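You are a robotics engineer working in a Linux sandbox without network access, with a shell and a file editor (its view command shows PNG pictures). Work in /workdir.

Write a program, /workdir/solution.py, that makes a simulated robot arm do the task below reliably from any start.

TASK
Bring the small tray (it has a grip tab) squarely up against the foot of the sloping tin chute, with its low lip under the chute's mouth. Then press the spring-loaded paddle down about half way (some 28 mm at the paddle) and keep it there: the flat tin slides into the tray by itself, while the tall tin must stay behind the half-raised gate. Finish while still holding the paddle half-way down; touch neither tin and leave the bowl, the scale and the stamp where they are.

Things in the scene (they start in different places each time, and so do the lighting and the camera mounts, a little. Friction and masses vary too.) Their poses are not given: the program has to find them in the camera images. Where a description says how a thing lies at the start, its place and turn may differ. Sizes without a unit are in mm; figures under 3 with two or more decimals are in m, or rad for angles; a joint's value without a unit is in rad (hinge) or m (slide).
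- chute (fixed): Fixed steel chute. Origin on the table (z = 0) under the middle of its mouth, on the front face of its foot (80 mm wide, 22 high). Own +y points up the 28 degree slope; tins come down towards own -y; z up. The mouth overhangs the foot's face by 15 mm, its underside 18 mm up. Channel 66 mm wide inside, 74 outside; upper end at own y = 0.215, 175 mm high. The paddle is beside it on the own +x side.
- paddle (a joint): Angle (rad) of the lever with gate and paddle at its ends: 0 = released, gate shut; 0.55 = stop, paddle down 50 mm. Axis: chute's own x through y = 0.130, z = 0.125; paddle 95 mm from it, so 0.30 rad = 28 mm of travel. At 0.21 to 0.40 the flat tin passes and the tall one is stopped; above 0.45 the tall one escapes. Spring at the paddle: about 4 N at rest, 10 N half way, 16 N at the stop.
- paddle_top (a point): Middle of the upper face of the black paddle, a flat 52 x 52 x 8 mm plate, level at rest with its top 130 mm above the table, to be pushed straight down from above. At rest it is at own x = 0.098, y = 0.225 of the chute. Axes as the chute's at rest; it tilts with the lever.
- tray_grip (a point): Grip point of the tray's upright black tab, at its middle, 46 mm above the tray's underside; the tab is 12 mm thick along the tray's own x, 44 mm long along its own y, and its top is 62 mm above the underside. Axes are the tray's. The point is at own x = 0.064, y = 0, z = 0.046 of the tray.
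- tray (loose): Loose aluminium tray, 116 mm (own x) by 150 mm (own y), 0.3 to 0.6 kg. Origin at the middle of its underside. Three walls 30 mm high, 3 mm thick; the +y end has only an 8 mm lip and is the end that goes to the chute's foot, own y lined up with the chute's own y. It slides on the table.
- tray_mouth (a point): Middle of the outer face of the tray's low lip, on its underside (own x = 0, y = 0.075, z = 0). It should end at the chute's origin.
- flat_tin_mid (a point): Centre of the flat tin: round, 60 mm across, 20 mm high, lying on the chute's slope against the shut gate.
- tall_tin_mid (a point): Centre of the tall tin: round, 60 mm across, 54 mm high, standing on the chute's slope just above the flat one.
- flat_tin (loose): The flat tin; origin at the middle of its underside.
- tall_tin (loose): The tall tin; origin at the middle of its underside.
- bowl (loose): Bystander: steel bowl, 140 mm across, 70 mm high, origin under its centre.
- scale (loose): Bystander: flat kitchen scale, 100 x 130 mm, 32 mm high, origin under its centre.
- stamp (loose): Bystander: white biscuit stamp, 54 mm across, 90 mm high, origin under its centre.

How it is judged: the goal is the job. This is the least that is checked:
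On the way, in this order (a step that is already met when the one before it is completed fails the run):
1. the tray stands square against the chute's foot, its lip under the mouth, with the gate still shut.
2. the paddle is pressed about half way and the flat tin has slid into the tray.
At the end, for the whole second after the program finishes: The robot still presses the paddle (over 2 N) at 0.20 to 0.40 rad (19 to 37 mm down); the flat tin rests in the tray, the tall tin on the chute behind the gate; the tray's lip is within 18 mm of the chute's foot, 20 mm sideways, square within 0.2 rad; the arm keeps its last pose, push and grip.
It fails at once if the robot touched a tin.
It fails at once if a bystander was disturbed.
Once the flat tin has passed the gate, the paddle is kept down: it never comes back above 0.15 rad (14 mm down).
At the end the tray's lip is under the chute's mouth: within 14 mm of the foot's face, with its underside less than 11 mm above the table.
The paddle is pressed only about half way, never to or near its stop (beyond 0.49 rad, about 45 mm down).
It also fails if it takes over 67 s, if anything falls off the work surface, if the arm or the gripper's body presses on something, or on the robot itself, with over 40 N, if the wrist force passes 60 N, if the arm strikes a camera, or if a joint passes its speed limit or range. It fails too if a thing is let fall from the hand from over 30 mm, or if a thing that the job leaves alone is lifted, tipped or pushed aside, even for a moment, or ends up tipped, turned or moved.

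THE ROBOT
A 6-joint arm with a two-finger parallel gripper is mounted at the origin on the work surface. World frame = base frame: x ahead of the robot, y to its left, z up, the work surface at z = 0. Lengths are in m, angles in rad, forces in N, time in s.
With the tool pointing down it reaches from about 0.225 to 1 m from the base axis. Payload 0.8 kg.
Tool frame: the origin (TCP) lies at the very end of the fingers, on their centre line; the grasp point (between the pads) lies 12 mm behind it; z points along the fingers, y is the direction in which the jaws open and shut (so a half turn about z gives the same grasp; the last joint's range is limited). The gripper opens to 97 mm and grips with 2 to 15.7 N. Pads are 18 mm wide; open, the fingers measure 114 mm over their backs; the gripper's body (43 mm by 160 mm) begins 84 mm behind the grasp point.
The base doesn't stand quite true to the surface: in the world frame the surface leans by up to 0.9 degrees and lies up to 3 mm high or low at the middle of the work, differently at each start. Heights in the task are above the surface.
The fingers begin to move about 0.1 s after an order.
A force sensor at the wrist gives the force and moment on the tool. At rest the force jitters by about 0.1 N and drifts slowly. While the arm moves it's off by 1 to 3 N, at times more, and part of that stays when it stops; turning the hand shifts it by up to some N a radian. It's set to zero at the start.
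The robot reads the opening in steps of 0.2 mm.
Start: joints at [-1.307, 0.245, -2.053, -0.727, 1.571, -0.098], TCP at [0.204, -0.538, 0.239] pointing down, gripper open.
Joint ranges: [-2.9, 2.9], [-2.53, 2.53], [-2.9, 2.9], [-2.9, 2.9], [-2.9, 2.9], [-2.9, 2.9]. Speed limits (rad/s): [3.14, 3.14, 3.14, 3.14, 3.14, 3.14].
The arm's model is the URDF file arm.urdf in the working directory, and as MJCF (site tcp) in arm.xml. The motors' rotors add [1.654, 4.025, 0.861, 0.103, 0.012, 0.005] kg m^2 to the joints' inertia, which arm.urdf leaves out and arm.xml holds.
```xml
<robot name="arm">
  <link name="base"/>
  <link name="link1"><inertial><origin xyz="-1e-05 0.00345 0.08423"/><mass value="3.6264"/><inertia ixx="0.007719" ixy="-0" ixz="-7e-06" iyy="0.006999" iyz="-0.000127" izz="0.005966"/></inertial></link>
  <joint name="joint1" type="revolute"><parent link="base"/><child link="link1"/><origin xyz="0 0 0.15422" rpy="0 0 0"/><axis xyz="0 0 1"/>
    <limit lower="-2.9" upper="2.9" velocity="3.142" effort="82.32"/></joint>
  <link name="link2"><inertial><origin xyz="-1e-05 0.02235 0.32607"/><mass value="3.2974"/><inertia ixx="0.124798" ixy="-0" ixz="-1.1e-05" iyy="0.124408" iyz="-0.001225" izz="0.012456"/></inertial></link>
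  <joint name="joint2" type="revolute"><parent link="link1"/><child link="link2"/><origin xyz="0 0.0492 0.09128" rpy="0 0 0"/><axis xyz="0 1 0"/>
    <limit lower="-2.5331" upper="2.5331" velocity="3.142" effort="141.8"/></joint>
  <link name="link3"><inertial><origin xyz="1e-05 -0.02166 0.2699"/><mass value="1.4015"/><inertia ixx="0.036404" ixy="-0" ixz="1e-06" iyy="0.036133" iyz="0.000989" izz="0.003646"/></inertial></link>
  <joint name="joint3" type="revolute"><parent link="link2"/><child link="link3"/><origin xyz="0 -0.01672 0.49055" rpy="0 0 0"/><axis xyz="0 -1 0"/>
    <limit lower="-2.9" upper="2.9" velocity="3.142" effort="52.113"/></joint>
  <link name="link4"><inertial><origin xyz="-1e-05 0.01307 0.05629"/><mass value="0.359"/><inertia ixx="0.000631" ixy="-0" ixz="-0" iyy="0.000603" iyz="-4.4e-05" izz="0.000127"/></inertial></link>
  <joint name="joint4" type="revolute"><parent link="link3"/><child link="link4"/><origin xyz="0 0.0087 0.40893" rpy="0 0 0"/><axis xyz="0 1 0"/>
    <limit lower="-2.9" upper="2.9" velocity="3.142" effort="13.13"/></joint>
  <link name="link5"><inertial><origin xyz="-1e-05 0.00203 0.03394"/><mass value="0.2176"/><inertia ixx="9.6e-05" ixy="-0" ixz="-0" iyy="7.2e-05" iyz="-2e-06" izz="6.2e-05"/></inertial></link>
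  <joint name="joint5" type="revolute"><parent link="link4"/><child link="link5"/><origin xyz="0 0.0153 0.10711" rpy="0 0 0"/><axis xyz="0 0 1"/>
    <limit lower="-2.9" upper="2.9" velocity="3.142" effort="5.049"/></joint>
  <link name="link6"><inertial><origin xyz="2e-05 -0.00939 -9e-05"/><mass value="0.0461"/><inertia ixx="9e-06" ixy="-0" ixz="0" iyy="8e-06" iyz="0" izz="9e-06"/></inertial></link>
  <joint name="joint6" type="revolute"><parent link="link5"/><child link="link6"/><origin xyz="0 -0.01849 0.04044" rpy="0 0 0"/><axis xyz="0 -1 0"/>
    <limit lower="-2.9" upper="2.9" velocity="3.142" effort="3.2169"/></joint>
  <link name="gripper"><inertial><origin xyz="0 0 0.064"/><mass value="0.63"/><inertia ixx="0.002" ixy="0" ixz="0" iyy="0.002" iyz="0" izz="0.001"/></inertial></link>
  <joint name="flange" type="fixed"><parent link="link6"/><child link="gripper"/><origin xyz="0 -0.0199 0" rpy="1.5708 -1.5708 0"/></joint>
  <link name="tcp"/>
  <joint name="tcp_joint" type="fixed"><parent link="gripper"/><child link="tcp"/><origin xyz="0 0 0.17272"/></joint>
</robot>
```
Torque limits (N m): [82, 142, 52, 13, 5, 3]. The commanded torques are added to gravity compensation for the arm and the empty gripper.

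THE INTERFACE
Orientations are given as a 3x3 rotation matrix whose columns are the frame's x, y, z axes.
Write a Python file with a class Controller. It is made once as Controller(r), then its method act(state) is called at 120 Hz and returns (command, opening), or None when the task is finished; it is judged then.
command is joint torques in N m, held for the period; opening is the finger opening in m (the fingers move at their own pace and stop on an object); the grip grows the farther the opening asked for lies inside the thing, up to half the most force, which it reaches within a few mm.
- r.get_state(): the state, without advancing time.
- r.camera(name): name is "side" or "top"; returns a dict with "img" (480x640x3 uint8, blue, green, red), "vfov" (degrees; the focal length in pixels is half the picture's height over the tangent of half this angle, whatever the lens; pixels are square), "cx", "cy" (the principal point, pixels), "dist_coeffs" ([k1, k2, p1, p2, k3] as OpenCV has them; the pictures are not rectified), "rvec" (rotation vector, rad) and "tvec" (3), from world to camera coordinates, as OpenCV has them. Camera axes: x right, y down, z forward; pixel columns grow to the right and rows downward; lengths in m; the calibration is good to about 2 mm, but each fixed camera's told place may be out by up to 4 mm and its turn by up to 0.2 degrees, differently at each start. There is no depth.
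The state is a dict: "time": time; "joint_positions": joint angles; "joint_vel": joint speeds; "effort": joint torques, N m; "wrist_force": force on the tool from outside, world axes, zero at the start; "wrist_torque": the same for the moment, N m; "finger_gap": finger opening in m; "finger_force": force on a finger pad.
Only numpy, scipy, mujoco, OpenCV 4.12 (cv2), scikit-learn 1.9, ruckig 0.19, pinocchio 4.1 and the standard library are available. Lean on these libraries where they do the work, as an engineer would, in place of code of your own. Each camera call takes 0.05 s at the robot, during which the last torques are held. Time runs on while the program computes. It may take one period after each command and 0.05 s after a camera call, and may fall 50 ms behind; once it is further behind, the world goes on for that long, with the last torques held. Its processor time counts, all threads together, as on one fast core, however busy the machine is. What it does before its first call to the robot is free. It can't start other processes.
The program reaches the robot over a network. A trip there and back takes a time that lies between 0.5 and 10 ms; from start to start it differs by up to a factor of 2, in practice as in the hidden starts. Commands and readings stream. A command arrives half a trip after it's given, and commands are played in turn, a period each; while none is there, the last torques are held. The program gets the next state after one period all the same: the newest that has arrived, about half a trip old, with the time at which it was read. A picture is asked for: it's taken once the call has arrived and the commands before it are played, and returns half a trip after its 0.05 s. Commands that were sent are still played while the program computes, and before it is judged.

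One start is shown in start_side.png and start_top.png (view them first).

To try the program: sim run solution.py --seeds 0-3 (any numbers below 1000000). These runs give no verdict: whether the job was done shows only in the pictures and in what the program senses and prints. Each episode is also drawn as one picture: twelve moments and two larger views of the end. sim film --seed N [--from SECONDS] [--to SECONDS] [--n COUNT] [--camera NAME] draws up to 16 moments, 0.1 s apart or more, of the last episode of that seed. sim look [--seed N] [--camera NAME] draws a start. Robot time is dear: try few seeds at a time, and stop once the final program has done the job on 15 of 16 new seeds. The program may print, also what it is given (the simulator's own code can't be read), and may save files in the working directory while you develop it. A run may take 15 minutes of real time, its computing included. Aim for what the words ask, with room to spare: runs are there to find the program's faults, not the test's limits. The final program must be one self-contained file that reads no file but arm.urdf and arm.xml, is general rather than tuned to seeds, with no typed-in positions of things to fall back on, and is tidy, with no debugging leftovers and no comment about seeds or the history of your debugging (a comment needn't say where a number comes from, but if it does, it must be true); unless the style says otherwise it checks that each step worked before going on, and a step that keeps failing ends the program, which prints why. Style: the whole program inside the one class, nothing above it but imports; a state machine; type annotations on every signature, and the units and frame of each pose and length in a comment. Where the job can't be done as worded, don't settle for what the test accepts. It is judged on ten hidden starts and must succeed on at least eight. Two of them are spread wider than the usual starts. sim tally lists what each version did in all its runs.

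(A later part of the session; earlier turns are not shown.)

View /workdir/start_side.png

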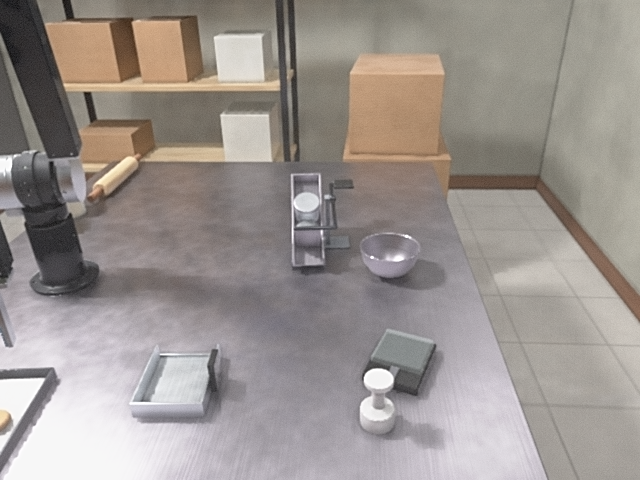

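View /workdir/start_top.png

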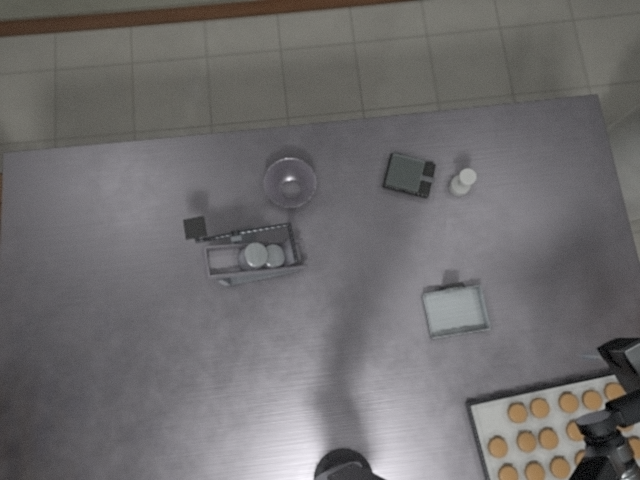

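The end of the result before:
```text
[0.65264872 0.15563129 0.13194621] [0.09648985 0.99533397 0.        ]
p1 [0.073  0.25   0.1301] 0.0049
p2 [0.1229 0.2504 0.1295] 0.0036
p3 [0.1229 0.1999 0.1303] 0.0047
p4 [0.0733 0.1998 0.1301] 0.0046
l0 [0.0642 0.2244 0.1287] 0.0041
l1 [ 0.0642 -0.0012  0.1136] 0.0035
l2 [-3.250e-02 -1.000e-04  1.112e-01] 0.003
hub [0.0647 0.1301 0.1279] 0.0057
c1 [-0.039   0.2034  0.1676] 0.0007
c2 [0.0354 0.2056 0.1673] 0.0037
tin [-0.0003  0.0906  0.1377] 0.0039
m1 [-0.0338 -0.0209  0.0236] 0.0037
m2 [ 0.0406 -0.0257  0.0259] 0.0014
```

```bash
cd /workdir/dev; cat > vis.py <<'E'
import cv2, mujoco, numpy as np
from scipy import ndimage, optimize
from typing import NamedTuple
class V:
    class View(NamedTuple):
        """One camera's picture, reduced to what the edge matching needs."""
        matrix: np.ndarray    # 3x3 pinhole matrix, px
        distortion: np.ndarray
        rotation: np.ndarray  # 3x3, world to camera
        eye: np.ndarray       # lens position, world frame, m
        gradient: np.ndarray  # rows x columns x 2, brightness gradient over its local level

    class Shape(NamedTuple):
        """A thing's solids and points on their edges, in its own frame."""
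        model: mujoco.MjModel
        data: mujoco.MjData
        points: np.ndarray    # n x 3, m
        tangents: np.ndarray  # n x 3, unit vectors
        turn: float           # rad after which the thing looks the same again; 0 if round

    class Fit(NamedTuple):
        """Where a shape matches the pictures."""
        pose: np.ndarray      # (x m, y m, yaw rad), world frame, by the top camera's calibration
        shift: np.ndarray     # px by which the side camera's calibration disagrees with that
        score: float

    SLOPE = np.radians(28.0)
    EDGE_STEP = 0.005
    SEARCH_X = (0.10, 1.10)
    SEARCH_Y = (-0.75, 0.75)
    SEARCH_CELL = 0.005

    @staticmethod
    def _turn(yaw: float) -> np.ndarray:
        """Rotation matrix for yaw (rad) about z."""
        c, s = np.cos(yaw), np.sin(yaw)
        return np.array([[c, -s, 0.0], [s, c, 0.0], [0.0, 0.0, 1.0]])

    def _place(self, pose: np.ndarray, points: np.ndarray) -> np.ndarray:
        """World positions (m) of points (m) given in the frame of a pose."""
        return np.asarray(points) @ self._turn(pose[2]).T + [pose[0], pose[1], 0.0]

    def _build_shape(self, solids: list[tuple], turn: float) -> Shape:
        """Sample the edges of solids, each (centre m, size m, pitch about x rad), own frame.

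        A size of three numbers is a box; one of two is a cylinder's diameter and height.
        """
        spec = mujoco.MjSpec()
        points, tangents = [], []
        for centre, size, pitch in solids:
            half = np.array(size) / 2
            tilt = cv2.Rodrigues(np.array([pitch, 0.0, 0.0]))[0]
            is_box = len(half) == 3
            spec.worldbody.add_geom(
                type=mujoco.mjtGeom.mjGEOM_BOX if is_box else mujoco.mjtGeom.mjGEOM_CYLINDER,
                pos=centre, size=np.resize(half, 3), quat=[np.cos(pitch / 2), np.sin(pitch / 2), 0, 0])
            edges = []
            if is_box:
                for axis in np.flatnonzero(half > self.EDGE_STEP):
                    along = np.eye(3)[axis]
                    count = round(2 * half[axis] / self.EDGE_STEP)
                    for signs in ((1, 1), (1, -1), (-1, 1), (-1, -1)):
                        middle = np.insert(signs, axis, 0) * half
                        edges += [(middle + along * half[axis] * ((2 * i + 1) / count - 1), along)
                                  for i in range(count)]
            else:
                count = round(2 * np.pi * half[0] / self.EDGE_STEP)
                for angle in np.linspace(0, 2 * np.pi, count, endpoint=False):
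                    rim = self._turn(angle)
                    edges += [(rim @ [half[0], 0, z], rim[:, 1]) for z in (-half[1], half[1])]
            points += [centre + tilt @ point for point, _ in edges]
            tangents += [tilt @ tangent for _, tangent in edges]
        model = spec.compile()
        data = mujoco.MjData(model)
        mujoco.mj_forward(model, data)
        return self.Shape(model, data, np.array(points), np.array(tangents), turn)

    def _build_shapes(self) -> dict[str, Shape]:
        """Models of the things; all lengths in m in each thing's own frame."""
        def on_slope(x: float, up: float, above: float, size: tuple) -> tuple:
            """A solid centred so far up the slope from, and above, the mouth's lower edge."""
            c, s = np.cos(self.SLOPE), np.sin(self.SLOPE)
            return (x, -0.015 + up * c - above * s, 0.018 + up * s + above * c), size, self.SLOPE
        g=self.G
        L,H=g['L'],g['H']
        chute = [
            on_slope(0.0, L/2, 0.002, (0.074, L, 0.004)),         # floor
            on_slope(-0.035, L/2, H/2, (0.004, L, H)),    # walls
            on_slope(0.035, L/2, H/2, (0.004, L, H)),
            on_slope(0.0, L-.002, H/2, (0.074, 0.004, H)),
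            on_slope(0.0, g['tall'], 0.031, (0.060, 0.054)),                # tall tin
            on_slope(0.0, g['tall']-.06, 0.014, (0.060, 0.020)),                # flat tin
            ((0.098, 0.225, 0.126), (0.052, 0.052, 0.008), 0.0),        # paddle
            ((g['lx'], 0.177, 0.125), (0.007, 0.095, 0.007), 0.0),        # lever
            ((g['lx'], 0.065, (0.125+g['bz'])/2), (0.007, 0.130, 0.007), (0.125-g['bz'])/.13),
            ((0.016, g['by'], g['bz']), (0.100, 0.007, 0.007), 0.0),        # gate's bar
        ]
        tray = [
            ((0.0, 0.0, 0.0015), (0.116, 0.150, 0.003), 0.0),           # floor
            ((-0.0565, 0.0, 0.015), (0.003, 0.150, 0.030), 0.0),        # walls
            ((0.0565, 0.0, 0.015), (0.003, 0.150, 0.030), 0.0),
            ((0.0, -0.0735, 0.015), (0.116, 0.003, 0.030), 0.0),
            ((0.0, 0.0735, 0.004), (0.116, 0.003, 0.008), 0.0),         # lip
            ((0.064, 0.0, 0.033), (0.012, 0.044, 0.058), 0.0),          # tab
        ]
        bowl = [((0.0, 0.0, 0.069), (0.140, 0.002), 0.0)]               # rim
        scale = [((0.0, 0.0, 0.014), (0.100, 0.130, 0.028), 0.0)]
        stamp = [((0.0, 0.0, 0.015), (0.054, 0.030), 0.0), ((0.0, 0.0, 0.085), (0.044, 0.010), 0.0)]
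        return {"chute": self._build_shape(chute, 2 * np.pi), "tray": self._build_shape(tray, 2 * np.pi),
                "bowl": self._build_shape(bowl, 0.0), "scale": self._build_shape(scale, np.pi),
                "stamp": self._build_shape(stamp, 0.0)}

    def _make_view(self, shots: list[dict]) -> View:
        """Average several shots of one camera and take their contrast-normalised gradient."""
        shot = shots[0]
        grey = np.mean([cv2.cvtColor(s["img"], cv2.COLOR_BGR2GRAY) for s in shots], axis=0, dtype=np.float32)
        level = cv2.GaussianBlur(np.log(grey + 15), (0, 0), 0.6)
        gradient = np.dstack([cv2.Scharr(level, -1, 1, 0), cv2.Scharr(level, -1, 0, 1)]) / 32
        strength = cv2.GaussianBlur(np.linalg.norm(gradient, axis=2), (0, 0), 2.0)
        focal = grey.shape[0] / 2 / np.tan(np.radians(shot["vfov"]) / 2)
        matrix = np.array([[focal, 0, shot["cx"]], [0, focal, shot["cy"]], [0, 0, 1]])
        rotation = cv2.Rodrigues(np.asarray(shot["rvec"], float))[0]
        return self.View(matrix, np.asarray(shot["dist_coeffs"], float), rotation,
                         -rotation.T @ shot["tvec"], gradient / (strength[..., None] + 0.025))

    @staticmethod
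    def _project(view: View, points: np.ndarray) -> np.ndarray:
        """Pixels of world points (m); much faster than cv2.projectPoints, which adds Jacobians."""
        seen = (points - view.eye) @ view.rotation.T
        x, y = seen[..., 0] / seen[..., 2], seen[..., 1] / seen[..., 2]
        k1, k2, p1, p2, k3 = view.distortion
        r2 = x * x + y * y
        radial = 1 + r2 * (k1 + r2 * (k2 + r2 * k3))
        bent = np.stack([x * radial + 2 * p1 * x * y + p2 * (r2 + 2 * x * x),
                         y * radial + 2 * p2 * x * y + p1 * (r2 + 2 * y * y)], axis=-1)
        return bent * view.matrix[0, 0] + view.matrix[:2, 2]

    @staticmethod
    def _visible(shape: Shape, eye: np.ndarray) -> tuple[np.ndarray, np.ndarray]:
        """The edge points and tangents that the shape doesn't hide from eye (own frame, m)."""
        rays = shape.points - eye
        lengths = np.linalg.norm(rays, axis=1)
        geom = np.zeros(1, np.int32)
        hits = np.array([mujoco.mj_ray(shape.model, shape.data, eye, ray, None, 1, -1, geom)
                         for ray in rays / lengths[:, None]])
        keep = (hits < 0) | (hits > lengths - 0.001)
        return shape.points[keep], shape.tangents[keep]

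    @staticmethod
    def _edge_response(gradient: np.ndarray, direction: np.ndarray) -> np.ndarray:
        """How well gradients (... x 2) agree with edges that run in unit directions (... x 2)."""
        across = gradient[..., 0] * direction[..., 1] - gradient[..., 1] * direction[..., 0]
        along = gradient[..., 0] * direction[..., 0] + gradient[..., 1] * direction[..., 1]
        return np.abs(across) - np.abs(along)

    def _match(self, view: View, edges: tuple, pose: np.ndarray, shifts: np.ndarray) -> np.ndarray:
        """Mean edge response of a shape's edges at a pose, for each picture shift (k x 2, px)."""
        points, tangents = edges
        pixels = self._project(view, self._place(pose, points))
        runs = self._project(view, self._place(pose, points + 0.001 * tangents)) - pixels
        lengths = np.linalg.norm(runs, axis=1)
        where = (pixels + np.reshape(shifts, (-1, 1, 2))).astype(np.float32)
        gradient = cv2.remap(view.gradient, where, None, cv2.INTER_LINEAR)
        return self._edge_response(gradient, runs.astype(np.float32)).sum(axis=1) / lengths.sum()

    def _candidates(self, shape: Shape, top: View, count: int) -> list[np.ndarray]:
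        """The best poses from a coarse search of the whole work area in the top picture."""
        cell, bins, margin = self.SEARCH_CELL, 12, 40
        points, tangents = self._visible(shape, np.array([0.0, 0.0, 100.0]))
        keep = np.flatnonzero(np.abs(tangents[:, 2]) < 0.7)
        keep = keep[::1 + len(keep) // 130]
        middle = points[keep].mean(axis=0) * [1, 1, 0]
        points, tangents = points[keep] - middle, tangents[keep]
        xs, ys = np.arange(*self.SEARCH_X, cell), np.arange(*self.SEARCH_Y, cell)
        grid = np.stack(np.meshgrid(xs, ys, [0.0], indexing="ij"), axis=-1)[:, :, 0]

        # One response picture per edge direction, resampled onto level planes 10 mm apart.
        centre = grid.mean(axis=(0, 1))
        responses = []
        for angle in np.arange(bins) * np.pi / bins:
            run = np.diff(self._project(top, centre + np.outer([0, 0.01], self._turn(angle)[:, 0])), axis=0)[0]
            response = self._edge_response(top.gradient, (run / np.linalg.norm(run)).astype(np.float32))
            responses.append(cv2.GaussianBlur(response, (0, 0), 1.3))
        levels = np.round(points[:, 2] / 0.01).astype(int)
        planes = {}
        for level in set(levels):
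            where = self._project(top, grid + [0, 0, 0.01 * level]).astype(np.float32)
            planes[level] = [np.pad(cv2.remap(r, where, None, cv2.INTER_LINEAR), margin) for r in responses]

        yaws = np.arange(0, shape.turn, np.pi / 36) if shape.turn else np.zeros(1)
        votes = np.zeros((len(yaws), len(xs), len(ys)), np.float32)
        for vote, yaw in zip(votes, yaws):
            cells = np.round(points @ self._turn(yaw).T / cell).astype(int) + margin
            slots = np.round((np.arctan2(tangents[:, 1], tangents[:, 0]) + yaw) * bins / np.pi).astype(int)
            for (i, j, _), level, slot in zip(cells, levels, slots % bins):
                vote += planes[level][slot][i:i + len(xs), j:j + len(ys)]
        poses = []
        for _ in range(count):
            k, i, j = np.unravel_index(votes.argmax(), votes.shape)
            poses.append(np.r_[(grid[i, j] - self._turn(yaws[k]) @ middle)[:2], yaws[k]])
            votes[np.arange(k - 3, k + 4) % len(yaws), max(i - 3, 0):i + 4, max(j - 3, 0):j + 4] = -np.inf
        return poses

    def _edges_from(self, shape: Shape, view: View, pose: np.ndarray) -> tuple[np.ndarray, np.ndarray]:
        """The edges of a shape at a pose that a camera can see."""
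        return self._visible(shape, (view.eye - [pose[0], pose[1], 0.0]) @ self._turn(pose[2]))

    @staticmethod
    def _climb(score, start: np.ndarray, steps: list[float]) -> tuple[np.ndarray, float]:
        """Local maximum of score near start; steps are the first strides."""
        simplex = np.vstack([np.zeros(len(steps)), np.eye(len(steps))])
        best = optimize.minimize(lambda u: -score(start + u * steps), simplex[0], method="Nelder-Mead",
                                 options={"initial_simplex": simplex, "xatol": 0.1, "fatol": 1e-3})
        return start + best.x * steps, -float(best.fun)

    def _fit(self, shape: Shape, views: dict[str, View], guess: np.ndarray) -> Fit:
        """Refine a coarse pose in both pictures, letting the side picture shift a little."""
        top, side = views["top"], views["side"]
        top_edges, side_edges = self._edges_from(shape, top, guess), self._edges_from(shape, side, guess)
        still = np.zeros(2)
        turn = 0.02 if shape.turn else 0.0
        pose, _ = max((self._climb(lambda p: self._match(top, top_edges, p, still)[0], guess + offset,
                                   [0.003, 0.003, turn])
                       for offset in ([0, 0, 0], [0.003, 0.003, 0], [-0.003, -0.003, 0])), key=lambda r: r[1])
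        shifts = np.mgrid[-8:9, -8:9].reshape(2, -1).T
        shift = shifts[self._match(side, side_edges, pose, shifts).argmax()]
        best, score = self._climb(
            lambda p: (self._match(top, top_edges, p[:3], still) + self._match(side, side_edges, p[:3], p[3:]))[0] / 2,
            np.r_[pose, shift], [0.001, 0.001, turn / 2, 0.5, 0.5])
        return self.Fit(best[:3], best[3:], score)
V.G=dict(L=.264,H=.030,tall=.162,lx=.064,bz=.111,by=0.)
E
cat > tv.py <<'E'
from vis import *
import pickle,time,sys,glob
cv2.setNumThreads(1)
v=V(); sh=v._build_shapes()
S=[0,1,2,3,5,7,8,11,12,13,14,16]
res={};tiles=[]
for s in S:
    d=pickle.load(open(f'../data/s{s}.pkl','rb')); t=time.process_time()
    views={c:v._make_view(d[c]) for c in d}
    out={}
    for n in sh:
        fits=sorted([v._fit(sh[n],views,g) for g in v._candidates(sh[n],views['top'],4)],key=lambda f:-f.score)
        out[n]=fits[0]; print(s,n,fits[0].pose.round(3),fits[0].shift.round(1),[round(f.score,2) for f in fits])
    print('t',time.process_time()-t); res[s]=out
    row=[]
    for c in views:
        im=cv2.resize(d[c][0]['img'],None,fx=3,fy=3,interpolation=cv2.INTER_CUBIC)
        for n,f in out.items():
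            p=v._project(views[c],v._place(f.pose,v._edges_from(sh[n],views[c],f.pose)[0]))+(f.shift if c=='side' else 0)
            for u in p: cv2.circle(im,tuple(np.round(u*3+1).astype(int)),1,(0,0,255),-1)
        row.append(im[450:1400,400:1450] if c=='side' else im[300:1250,500:1550])
    cv2.imwrite(f'ov{s}.png',np.hstack(row))
pickle.dump({s:{n:tuple(f) for n,f in o.items()} for s,o in res.items()},open('res.pkl','wb'))
E
OMP_NUM_THREADS=1 python tv.py
```

View /workdir/dev/ov11.png

```text
0 chute [ 0.515 -0.047  6.11 ] [-2.2 -0.8] [0.53, 0.53, 0.31, 0.25]
0 tray [ 0.486 -0.397  5.912] [-0.1  2. ] [0.81, 0.62, 0.45, 0.44]
0 bowl [ 0.791 -0.005  0.   ] [-4.1  0.2] [0.64, 0.36, 0.3, 0.24]
0 scale [ 0.5   -0.392  2.748] [-8.2  9.7] [0.83, 0.77, 0.65, 0.34]
0 stamp [ 0.698 -0.335  0.   ] [-2.  1.] [0.82, 0.43, 0.39, 0.27]
t 1.7940781689999998
1 chute [0.555 0.088 0.174] [3.9 2.6] [0.6, 0.27, 0.25, 0.22]
1 tray [ 0.504 -0.35   0.234] [5.1 3.5] [0.74, 0.57, 0.44, 0.41]
1 bowl [0.774 0.03  0.   ] [1.7 3.3] [0.66, 0.49, 0.33, 0.26]
1 scale [ 0.51  -0.34   0.231] [ 5.2 -2.2] [0.65, 0.65, 0.59, 0.44]
1 stamp [ 0.673 -0.386  0.   ] [3.2 6.1] [0.85, 0.38, 0.31, 0.31]
t 1.6853410969999998
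2 chute [ 0.51  -0.019  6.124] [-1.3  1.1] [0.65, 0.65, 0.64, 0.21]
2 tray [ 0.589 -0.252  0.143] [-1.8  1.9] [0.78, 0.6, 0.46, 0.43]
2 bowl [0.79  0.058 0.   ] [-4.  -0.2] [0.89, 0.48, 0.4, 0.27]
2 scale [ 0.754 -0.211  2.973] [1.6 5.3] [0.85, 0.85, 0.62, 0.39]
2 stamp [ 0.712 -0.353  0.   ] [-1.4  1.7] [0.79, 0.37, 0.34, 0.29]
t 1.6903016690000001
3 chute [0.514 0.047 0.041] [1.3 2.2] [0.63, 0.63, 0.59, 0.34]
3 tray [ 0.405 -0.235  0.069] [1.  4.2] [0.7, 0.58, 0.5, 0.45]
3 bowl [0.809 0.037 0.   ] [1.8 1.4] [0.91, 0.43, 0.32, 0.27]
3 scale [ 0.781 -0.217  2.956] [-0.8  2.9] [0.79, 0.61, 0.58, 0.56]
3 stamp [ 0.72  -0.415  0.   ] [-0.8  0.2] [0.77, 0.48, 0.43, 0.39]
t 1.8149526919999994
5 chute [ 0.497 -0.029  6.193] [0.3 1. ] [0.61, 0.59, 0.55, 0.3]
5 tray [ 0.546 -0.406  0.383] [1.3 5.1] [0.8, 0.6, 0.45, 0.44]
5 bowl [0.805 0.034 0.   ] [ 1.  -1.3] [0.7, 0.45, 0.34, 0.31]
5 scale [ 0.766 -0.232  2.955] [5.1 7.1] [0.8, 0.65, 0.57, 0.35]
5 stamp [ 0.666 -0.362  0.   ] [2.  3.2] [0.82, 0.45, 0.44, 0.32]
t 1.6640064710000004
7 chute [0.424 0.093 6.179] [-2.2 -1.3] [0.55, 0.53, 0.46, 0.41]
7 tray [ 0.466 -0.347 -0.04 ] [-1.   0.5] [0.69, 0.56, 0.51, 0.47]
7 bowl [0.745 0.006 0.   ] [-2.9 -2.2] [0.84, 0.35, 0.32, 0.21]
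7 scale [ 0.749 -0.194 -0.049] [2.9 4.2] [0.82, 0.7, 0.66, 0.53]
7 stamp [ 0.654 -0.412  0.   ] [-1.   0.9] [0.85, 0.4, 0.39, 0.33]
t 1.7518848810000005
8 chute [0.444 0.047 0.111] [0. 1.] [0.7, 0.69, 0.57, 0.28]
8 tray [ 0.379 -0.326  6.031] [-3.8  1.4] [0.63, 0.56, 0.5, 0.46]
8 bowl [ 0.819 -0.016  0.   ] [-2.7  1.6] [0.71, 0.56, 0.29, 0.23]
8 scale [ 0.773 -0.182  0.061] [-1.   8.1] [0.75, 0.62, 0.59, 0.25]
8 stamp [ 0.655 -0.381  0.   ] [-0.6  1.1] [0.75, 0.42, 0.4, 0.32]
t 1.7150217800000007
11 chute [ 0.497 -0.053  6.102] [2.4 0.3] [0.54, 0.46, 0.4, 0.19]
11 tray [ 0.76  -0.237 -0.004] [ 9.3 -7.9] [0.55, 0.5, 0.48, 0.4]
11 bowl [0.742 0.001 0.   ] [-1.1 -0.9] [0.66, 0.59, 0.29, 0.23]
11 scale [ 0.755 -0.226 -0.003] [7.2 5.7] [0.75, 0.53, 0.47, 0.28]
11 stamp [ 0.65  -0.377  0.   ] [ 2.7 -1. ] [0.74, 0.39, 0.35, 0.28]
t 1.696753793000001
12 chute [0.45  0.016 6.155] [-2.7  0. ] [0.72, 0.72, 0.3, 0.28]
12 tray [ 0.48  -0.191  6.085] [-3.2 -1.2] [0.76, 0.58, 0.44, 0.41]
12 bowl [0.785 0.045 0.   ] [-4.4 -1. ] [0.72, 0.37, 0.34, 0.33]
12 scale [ 0.475 -0.18   2.948] [1.1 6. ] [0.79, 0.77, 0.66, 0.46]
12 stamp [0.463 0.068 0.   ] [-4.   2.1] [0.41, 0.41, 0.27, 0.12]
t 1.7716300759999992
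13 chute [ 0.533 -0.059  6.182] [-1.6 -0.5] [0.67, 0.67, 0.6, 0.21]
13 tray [ 0.483 -0.182 -0.058] [-3.9 -0.2] [0.66, 0.48, 0.47, 0.45]
13 bowl [ 0.773 -0.012  0.   ] [-3.2  1.5] [0.8, 0.63, 0.43, 0.31]
13 scale [ 0.743 -0.243  3.016] [-0.2  5.6] [0.86, 0.65, 0.52, 0.32]
13 stamp [ 0.7   -0.364  0.   ] [-3.2  0.4] [0.77, 0.39, 0.35, 0.27]
t 1.6563963279999996
14 chute [ 0.574 -0.068  0.149] [0.2 2.1] [0.77, 0.77, 0.26, 0.13]
14 tray [ 0.608 -0.237  0.179] [-0.2  4.4] [0.68, 0.59, 0.54, 0.46]
14 bowl [0.788 0.007 0.   ] [-1.1  1. ] [0.78, 0.43, 0.32, 0.28]
14 scale [ 0.78  -0.233  0.195] [2.4 7.3] [0.82, 0.78, 0.62, 0.59]
14 stamp [0.557 0.1   0.   ] [0.4 1.6] [0.43, 0.41, 0.34, 0.33]
t 1.7144264100000015
16 chute [0.409 0.125 6.219] [-0.  -0.1] [0.71, 0.71, 0.71, 0.36]
16 tray [ 0.514 -0.21   0.154] [-1.4 -3. ] [0.76, 0.56, 0.56, 0.43]
16 bowl [0.825 0.039 0.   ] [-0.3 -0.7] [0.83, 0.71, 0.34, 0.31]
16 scale [ 0.508 -0.2    0.157] [5.7 5.8] [0.72, 0.67, 0.61, 0.51]
16 stamp [ 0.701 -0.342  0.   ] [ 0. -4.] [0.88, 0.39, 0.35, 0.3]
t 2.2562082009999997
```

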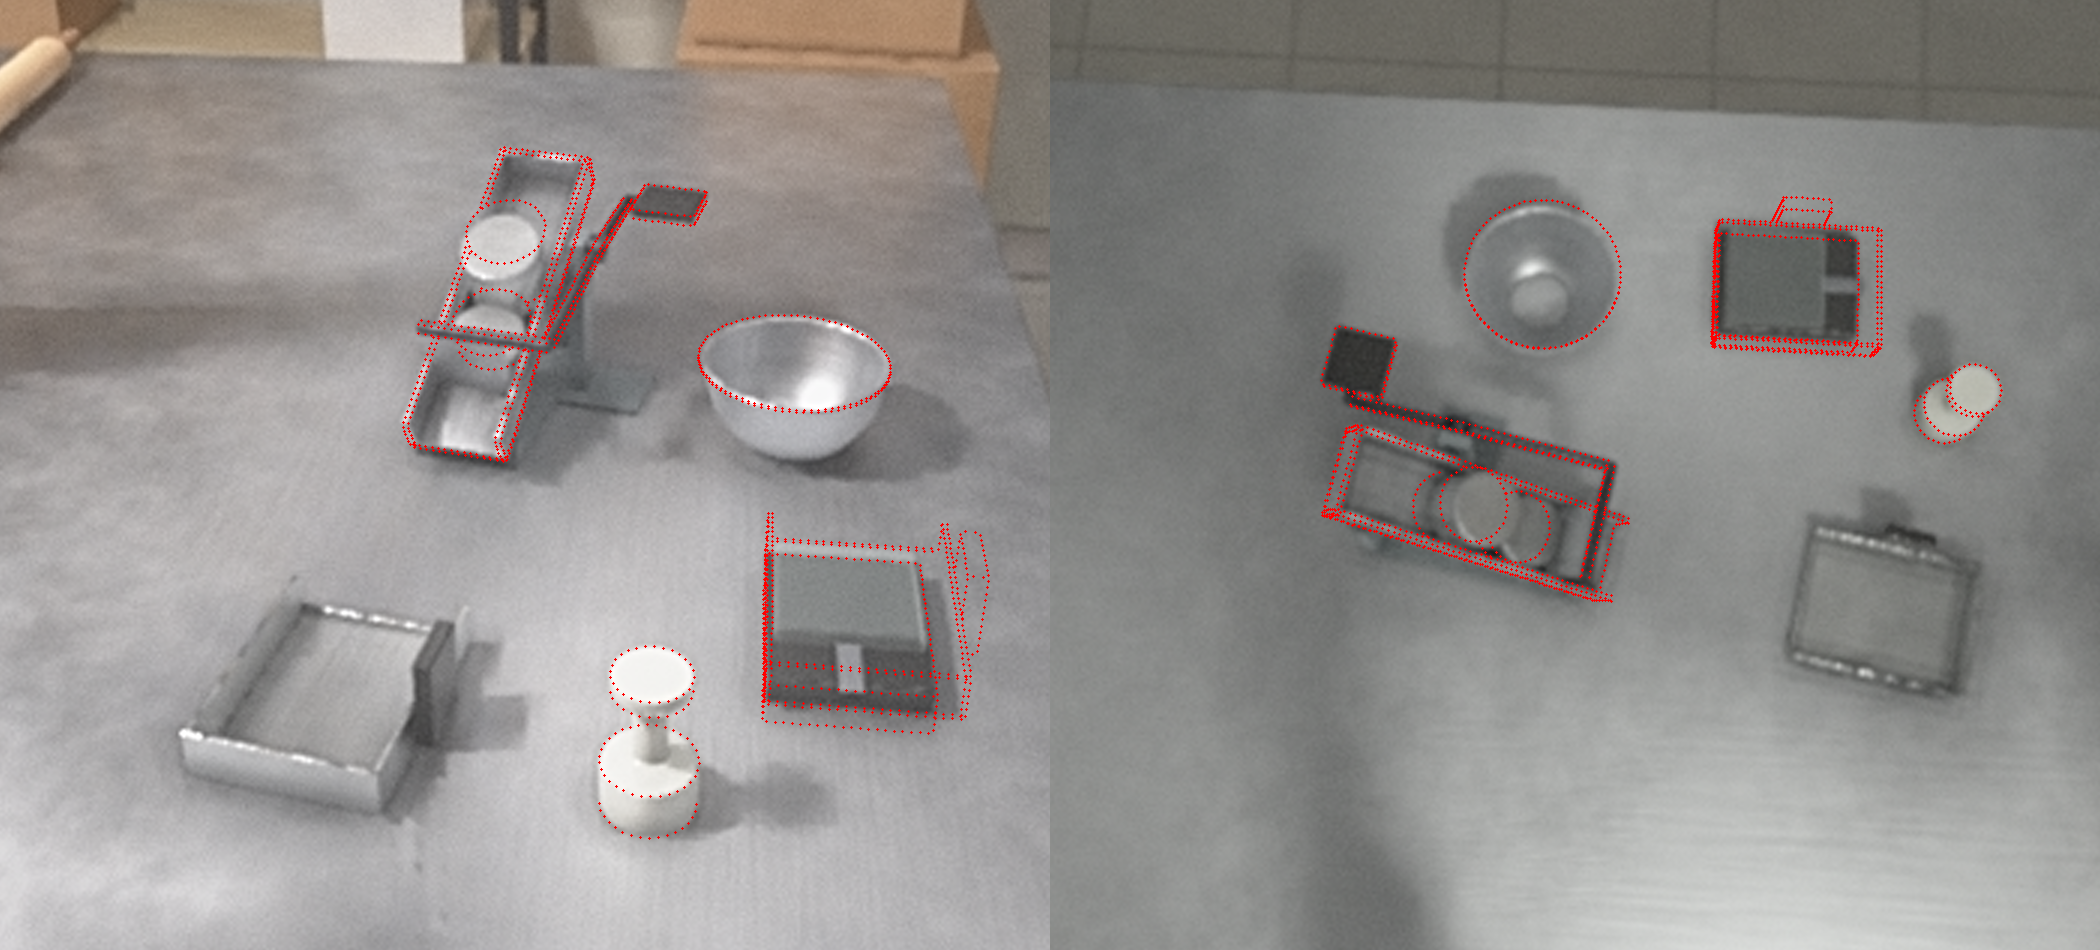

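```bash
cd /workdir/dev; cat > geo.py <<'E'
from vis import *
import pickle
cv2.setNumThreads(1)
v=V(); res=pickle.load(open('res.pkl','rb'))
views={}
for s in res:
    d=pickle.load(open(f'../data/s{s}.pkl','rb')); views[s]={c:v._make_view(d[c]) for c in d}
def sc(shape,F):
    t=[]
    for s,(p,sf,_) in F.items():
        t.append([v._match(views[s][c],v._edges_from(shape,views[s][c],p),p,sf*(c=='side'))[0] for c in ('top','side')])
    return np.mean(t)
F={s:res[s]['chute'] for s in res}
for it in range(3):
  for k in V.G:
    x0=V.G[k]; xs=x0+np.arange(-10,11)*(.001 if k in('tall','L','H') else .0004); r=[]
    for x in xs: V.G[k]=x; r.append(sc(v._build_shapes()['chute'],F))
    V.G[k]=xs[np.argmax(r)]
  sh=v._build_shapes()['chute']; F={s:v._fit(sh,views[s],F[s][0]) for s in F}
  print({k:round(x,4) for k,x in V.G.items()},np.mean([f.score for f in F.values()]))
F={s:res[s]['scale'] for s in (2,3,5,7,8,11,13,14)}
F={s:(np.r_[p[:2],(p[2]+1.5)%np.pi-1.5],res[s]['stamp'][1]*.5+res[s]['bowl'][1]*.5 if s!=14 else res[s]['bowl'][1],0) for s,(p,a,b) in F.items()}
g=dict(h=.024,w=.092,l=.088,y=.018,dw=.02)
def mk(): return v._build_shape([((0,0,g['h']/2),(.1,.13,g['h']),0),((0,g['y'],(.032+g['h'])/2),(g['w'],g['l'],.032-g['h']),0),((0,-.046,g['h']),(g['dw'],.034,.002),0)],2*np.pi)
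for it in range(3):
  for k in g:
    x0=g[k]; xs=x0+np.arange(-6,7)*.001; r=[]
    for x in xs: g[k]=min(x,.031) if k=='h' else x; r.append(sc(mk(),F))
    g[k]=xs[np.argmax(r)]
  F={s:v._fit(mk(),views[s],F[s][0]) for s in F}
  print({k:round(x,4) for k,x in g.items()},[(f.shift.round(0),round(f.score,2)) for f in F.values()])
E
OMP_NUM_THREADS=1 python geo.py
```

View /workdir/dev/ov8.png

```text
{'L': np.float64(0.263), 'H': np.float64(0.03), 'tall': np.float64(0.152), 'lx': np.float64(0.064), 'bz': np.float64(0.1102), 'by': np.float64(0.0)} 0.6992093788181761
{'L': np.float64(0.263), 'H': np.float64(0.029), 'tall': np.float64(0.149), 'lx': np.float64(0.064), 'bz': np.float64(0.1098), 'by': np.float64(0.0004)} 0.7180546393066999
{'L': np.float64(0.263), 'H': np.float64(0.029), 'tall': np.float64(0.149), 'lx': np.float64(0.064), 'bz': np.float64(0.1098), 'by': np.float64(0.0)} 0.7192572560192273
{'h': np.float64(0.025), 'w': np.float64(0.098), 'l': np.float64(0.094), 'y': np.float64(0.012), 'dw': np.float64(0.015)} [(array([2., 5.]), 0.75), (array([-1.,  5.]), 0.73), (array([5., 6.]), 0.71), (array([-1.,  3.]), 0.72), (array([-1.,  7.]), 0.73), (array([7., 4.]), 0.74), (array([0., 6.]), 0.74), (array([2., 6.]), 0.66)]
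{'h': np.float64(0.028), 'w': np.float64(0.098), 'l': np.float64(0.091), 'y': np.float64(0.013), 'dw': np.float64(0.015)} [(array([2., 5.]), 0.82), (array([-1.,  5.]), 0.79), (array([6., 7.]), 0.77), (array([-1.,  4.]), 0.74), (array([-1.,  7.]), 0.75), (array([7., 5.]), 0.76), (array([0., 5.]), 0.81), (array([-1.,  7.]), 0.7)]
{'h': np.float64(0.028), 'w': np.float64(0.098), 'l': np.float64(0.09), 'y': np.float64(0.013), 'dw': np.float64(0.015)} [(array([2., 5.]), 0.82), (array([-1.,  5.]), 0.79), (array([6., 7.]), 0.77), (array([-1.,  4.]), 0.75), (array([-1.,  7.]), 0.75), (array([7., 5.]), 0.77), (array([0., 5.]), 0.81), (array([-1.,  7.]), 0.7)]
```

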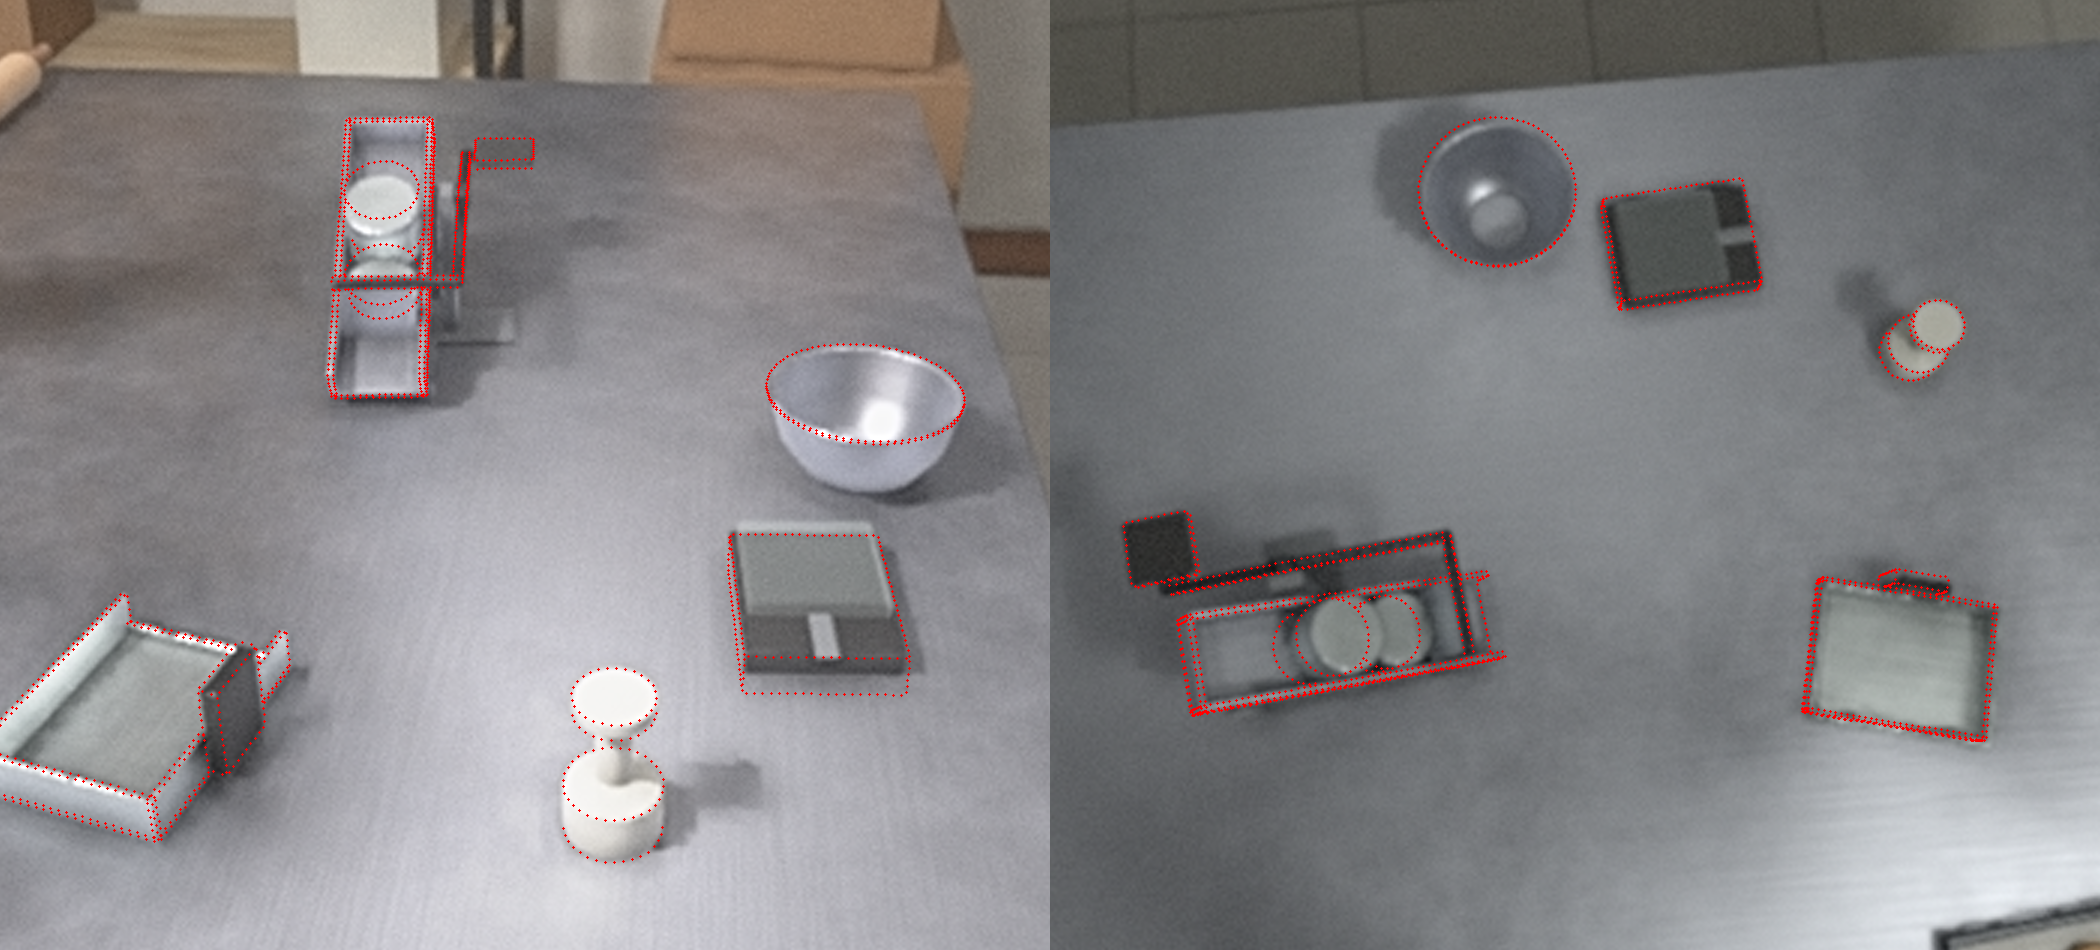

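```bash
cd /workdir/dev; python - <<'E'
s=open('geo.py').read()
a=s.index("F={s:res[s]['chute']"); b=s.index("F={s:res[s]['scale']")
s=s[:a]+s[b:]
s=s.replace("h=.024,w=.092,l=.088,y=.018,dw=.02","h=.016,w=.092,l=.088,y=.018,dw=.015")
s=s.replace("  F={s:v._fit(mk(),views[s],F[s][0]) for s in F}","""  m=mk()
  def ft(s):
    p,sf,_=F[s];E={c:v._edges_from(m,views[s][c],p) for c in views[s]}
    q,z=v._climb(lambda p:sum(v._match(views[s][c],E[c],p,sf*(c=='side'))[0] for c in E)/2,p,[.004,.004,.03]); return v.Fit(q,sf,z)
  F={s:ft(s) for s in F}""")
exec(s)
d=pickle.load(open('../data/s13.pkl','rb'));d2=pickle.load(open('../data/s7.pkl','rb'))
cv2.imwrite('m.png',cv2.resize(np.hstack([d['side'][0]['img'][330:410,350:440],d2['side'][0]['img'][295:375,365:455]]),None,fx=8,fy=8,interpolation=cv2.INTER_CUBIC))
E
python - <<'E'
import mujoco,numpy as np
m=mujoco.MjModel.from_xml_path('/workdir/arm.xml');d=mujoco.MjData(m);d.qpos[:]=[-1.307, 0.245, -2.053, -0.727, 1.571, -0.098];mujoco.mj_forward(m,d)
print(mujoco.__version__,d.site_xpos,d.site_xmat.reshape(3,3).round(3));M=np.zeros((6,6))
for i in range(6): mujoco.mj_mulM(m,d,M[i],np.eye(6)[i])
print(M.round(4))
E
```

View /workdir/dev/m.png

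```text
{'h': np.float64(0.022), 'w': np.float64(0.098), 'l': np.float64(0.094), 'y': np.float64(0.012), 'dw': np.float64(0.009)} [(array([-3.,  1.]), 0.63), (array([1., 1.]), 0.62), (array([1., 1.]), 0.68), (array([-2., -1.]), 0.58), (array([-2.,  1.]), 0.68), (array([ 1., -1.]), 0.55), (array([-3.,  1.]), 0.65), (array([-1.,  1.]), 0.62)]
{'h': np.float64(0.023), 'w': np.float64(0.097), 'l': np.float64(0.091), 'y': np.float64(0.012), 'dw': np.float64(0.01)} [(array([-3.,  1.]), 0.68), (array([1., 1.]), 0.67), (array([1., 1.]), 0.72), (array([-2., -1.]), 0.61), (array([-2.,  1.]), 0.7), (array([ 1., -1.]), 0.56), (array([-3.,  1.]), 0.73), (array([-1.,  1.]), 0.64)]
{'h': np.float64(0.023), 'w': np.float64(0.097), 'l': np.float64(0.091), 'y': np.float64(0.012), 'dw': np.float64(0.01)} [(array([-3.,  1.]), 0.68), (array([1., 1.]), 0.67), (array([1., 1.]), 0.72), (array([-2., -1.]), 0.61), (array([-2.,  1.]), 0.7), (array([ 1., -1.]), 0.56), (array([-3.,  1.]), 0.73), (array([-1.,  1.]), 0.64)]
3.10.0 [[ 0.20371023 -0.53745367  0.238411  ]] [[ 0.354 -0.935  0.   ]
 [-0.935 -0.354  0.   ]
 [-0.    -0.    -1.   ]]
[[ 2.2581e+00 -9.1600e-02 -2.4800e-02  3.7000e-03  3.7400e-02 -1.0000e-03]
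 [-9.1600e-02  5.2070e+00 -2.8900e-01  8.0100e-02 -0.0000e+00  0.0000e+00]
 [-2.4800e-02 -2.8900e-01  1.3658e+00 -9.3300e-02  0.0000e+00  0.0000e+00]
 [ 3.7000e-03  8.0100e-02 -9.3300e-02  1.3250e-01 -0.0000e+00  0.0000e+00]
 [ 3.7400e-02 -0.0000e+00  0.0000e+00 -0.0000e+00  2.0700e-02  0.0000e+00]
 [-1.0000e-03  0.0000e+00  0.0000e+00  0.0000e+00  0.0000e+00  5.6000e-03]]
```

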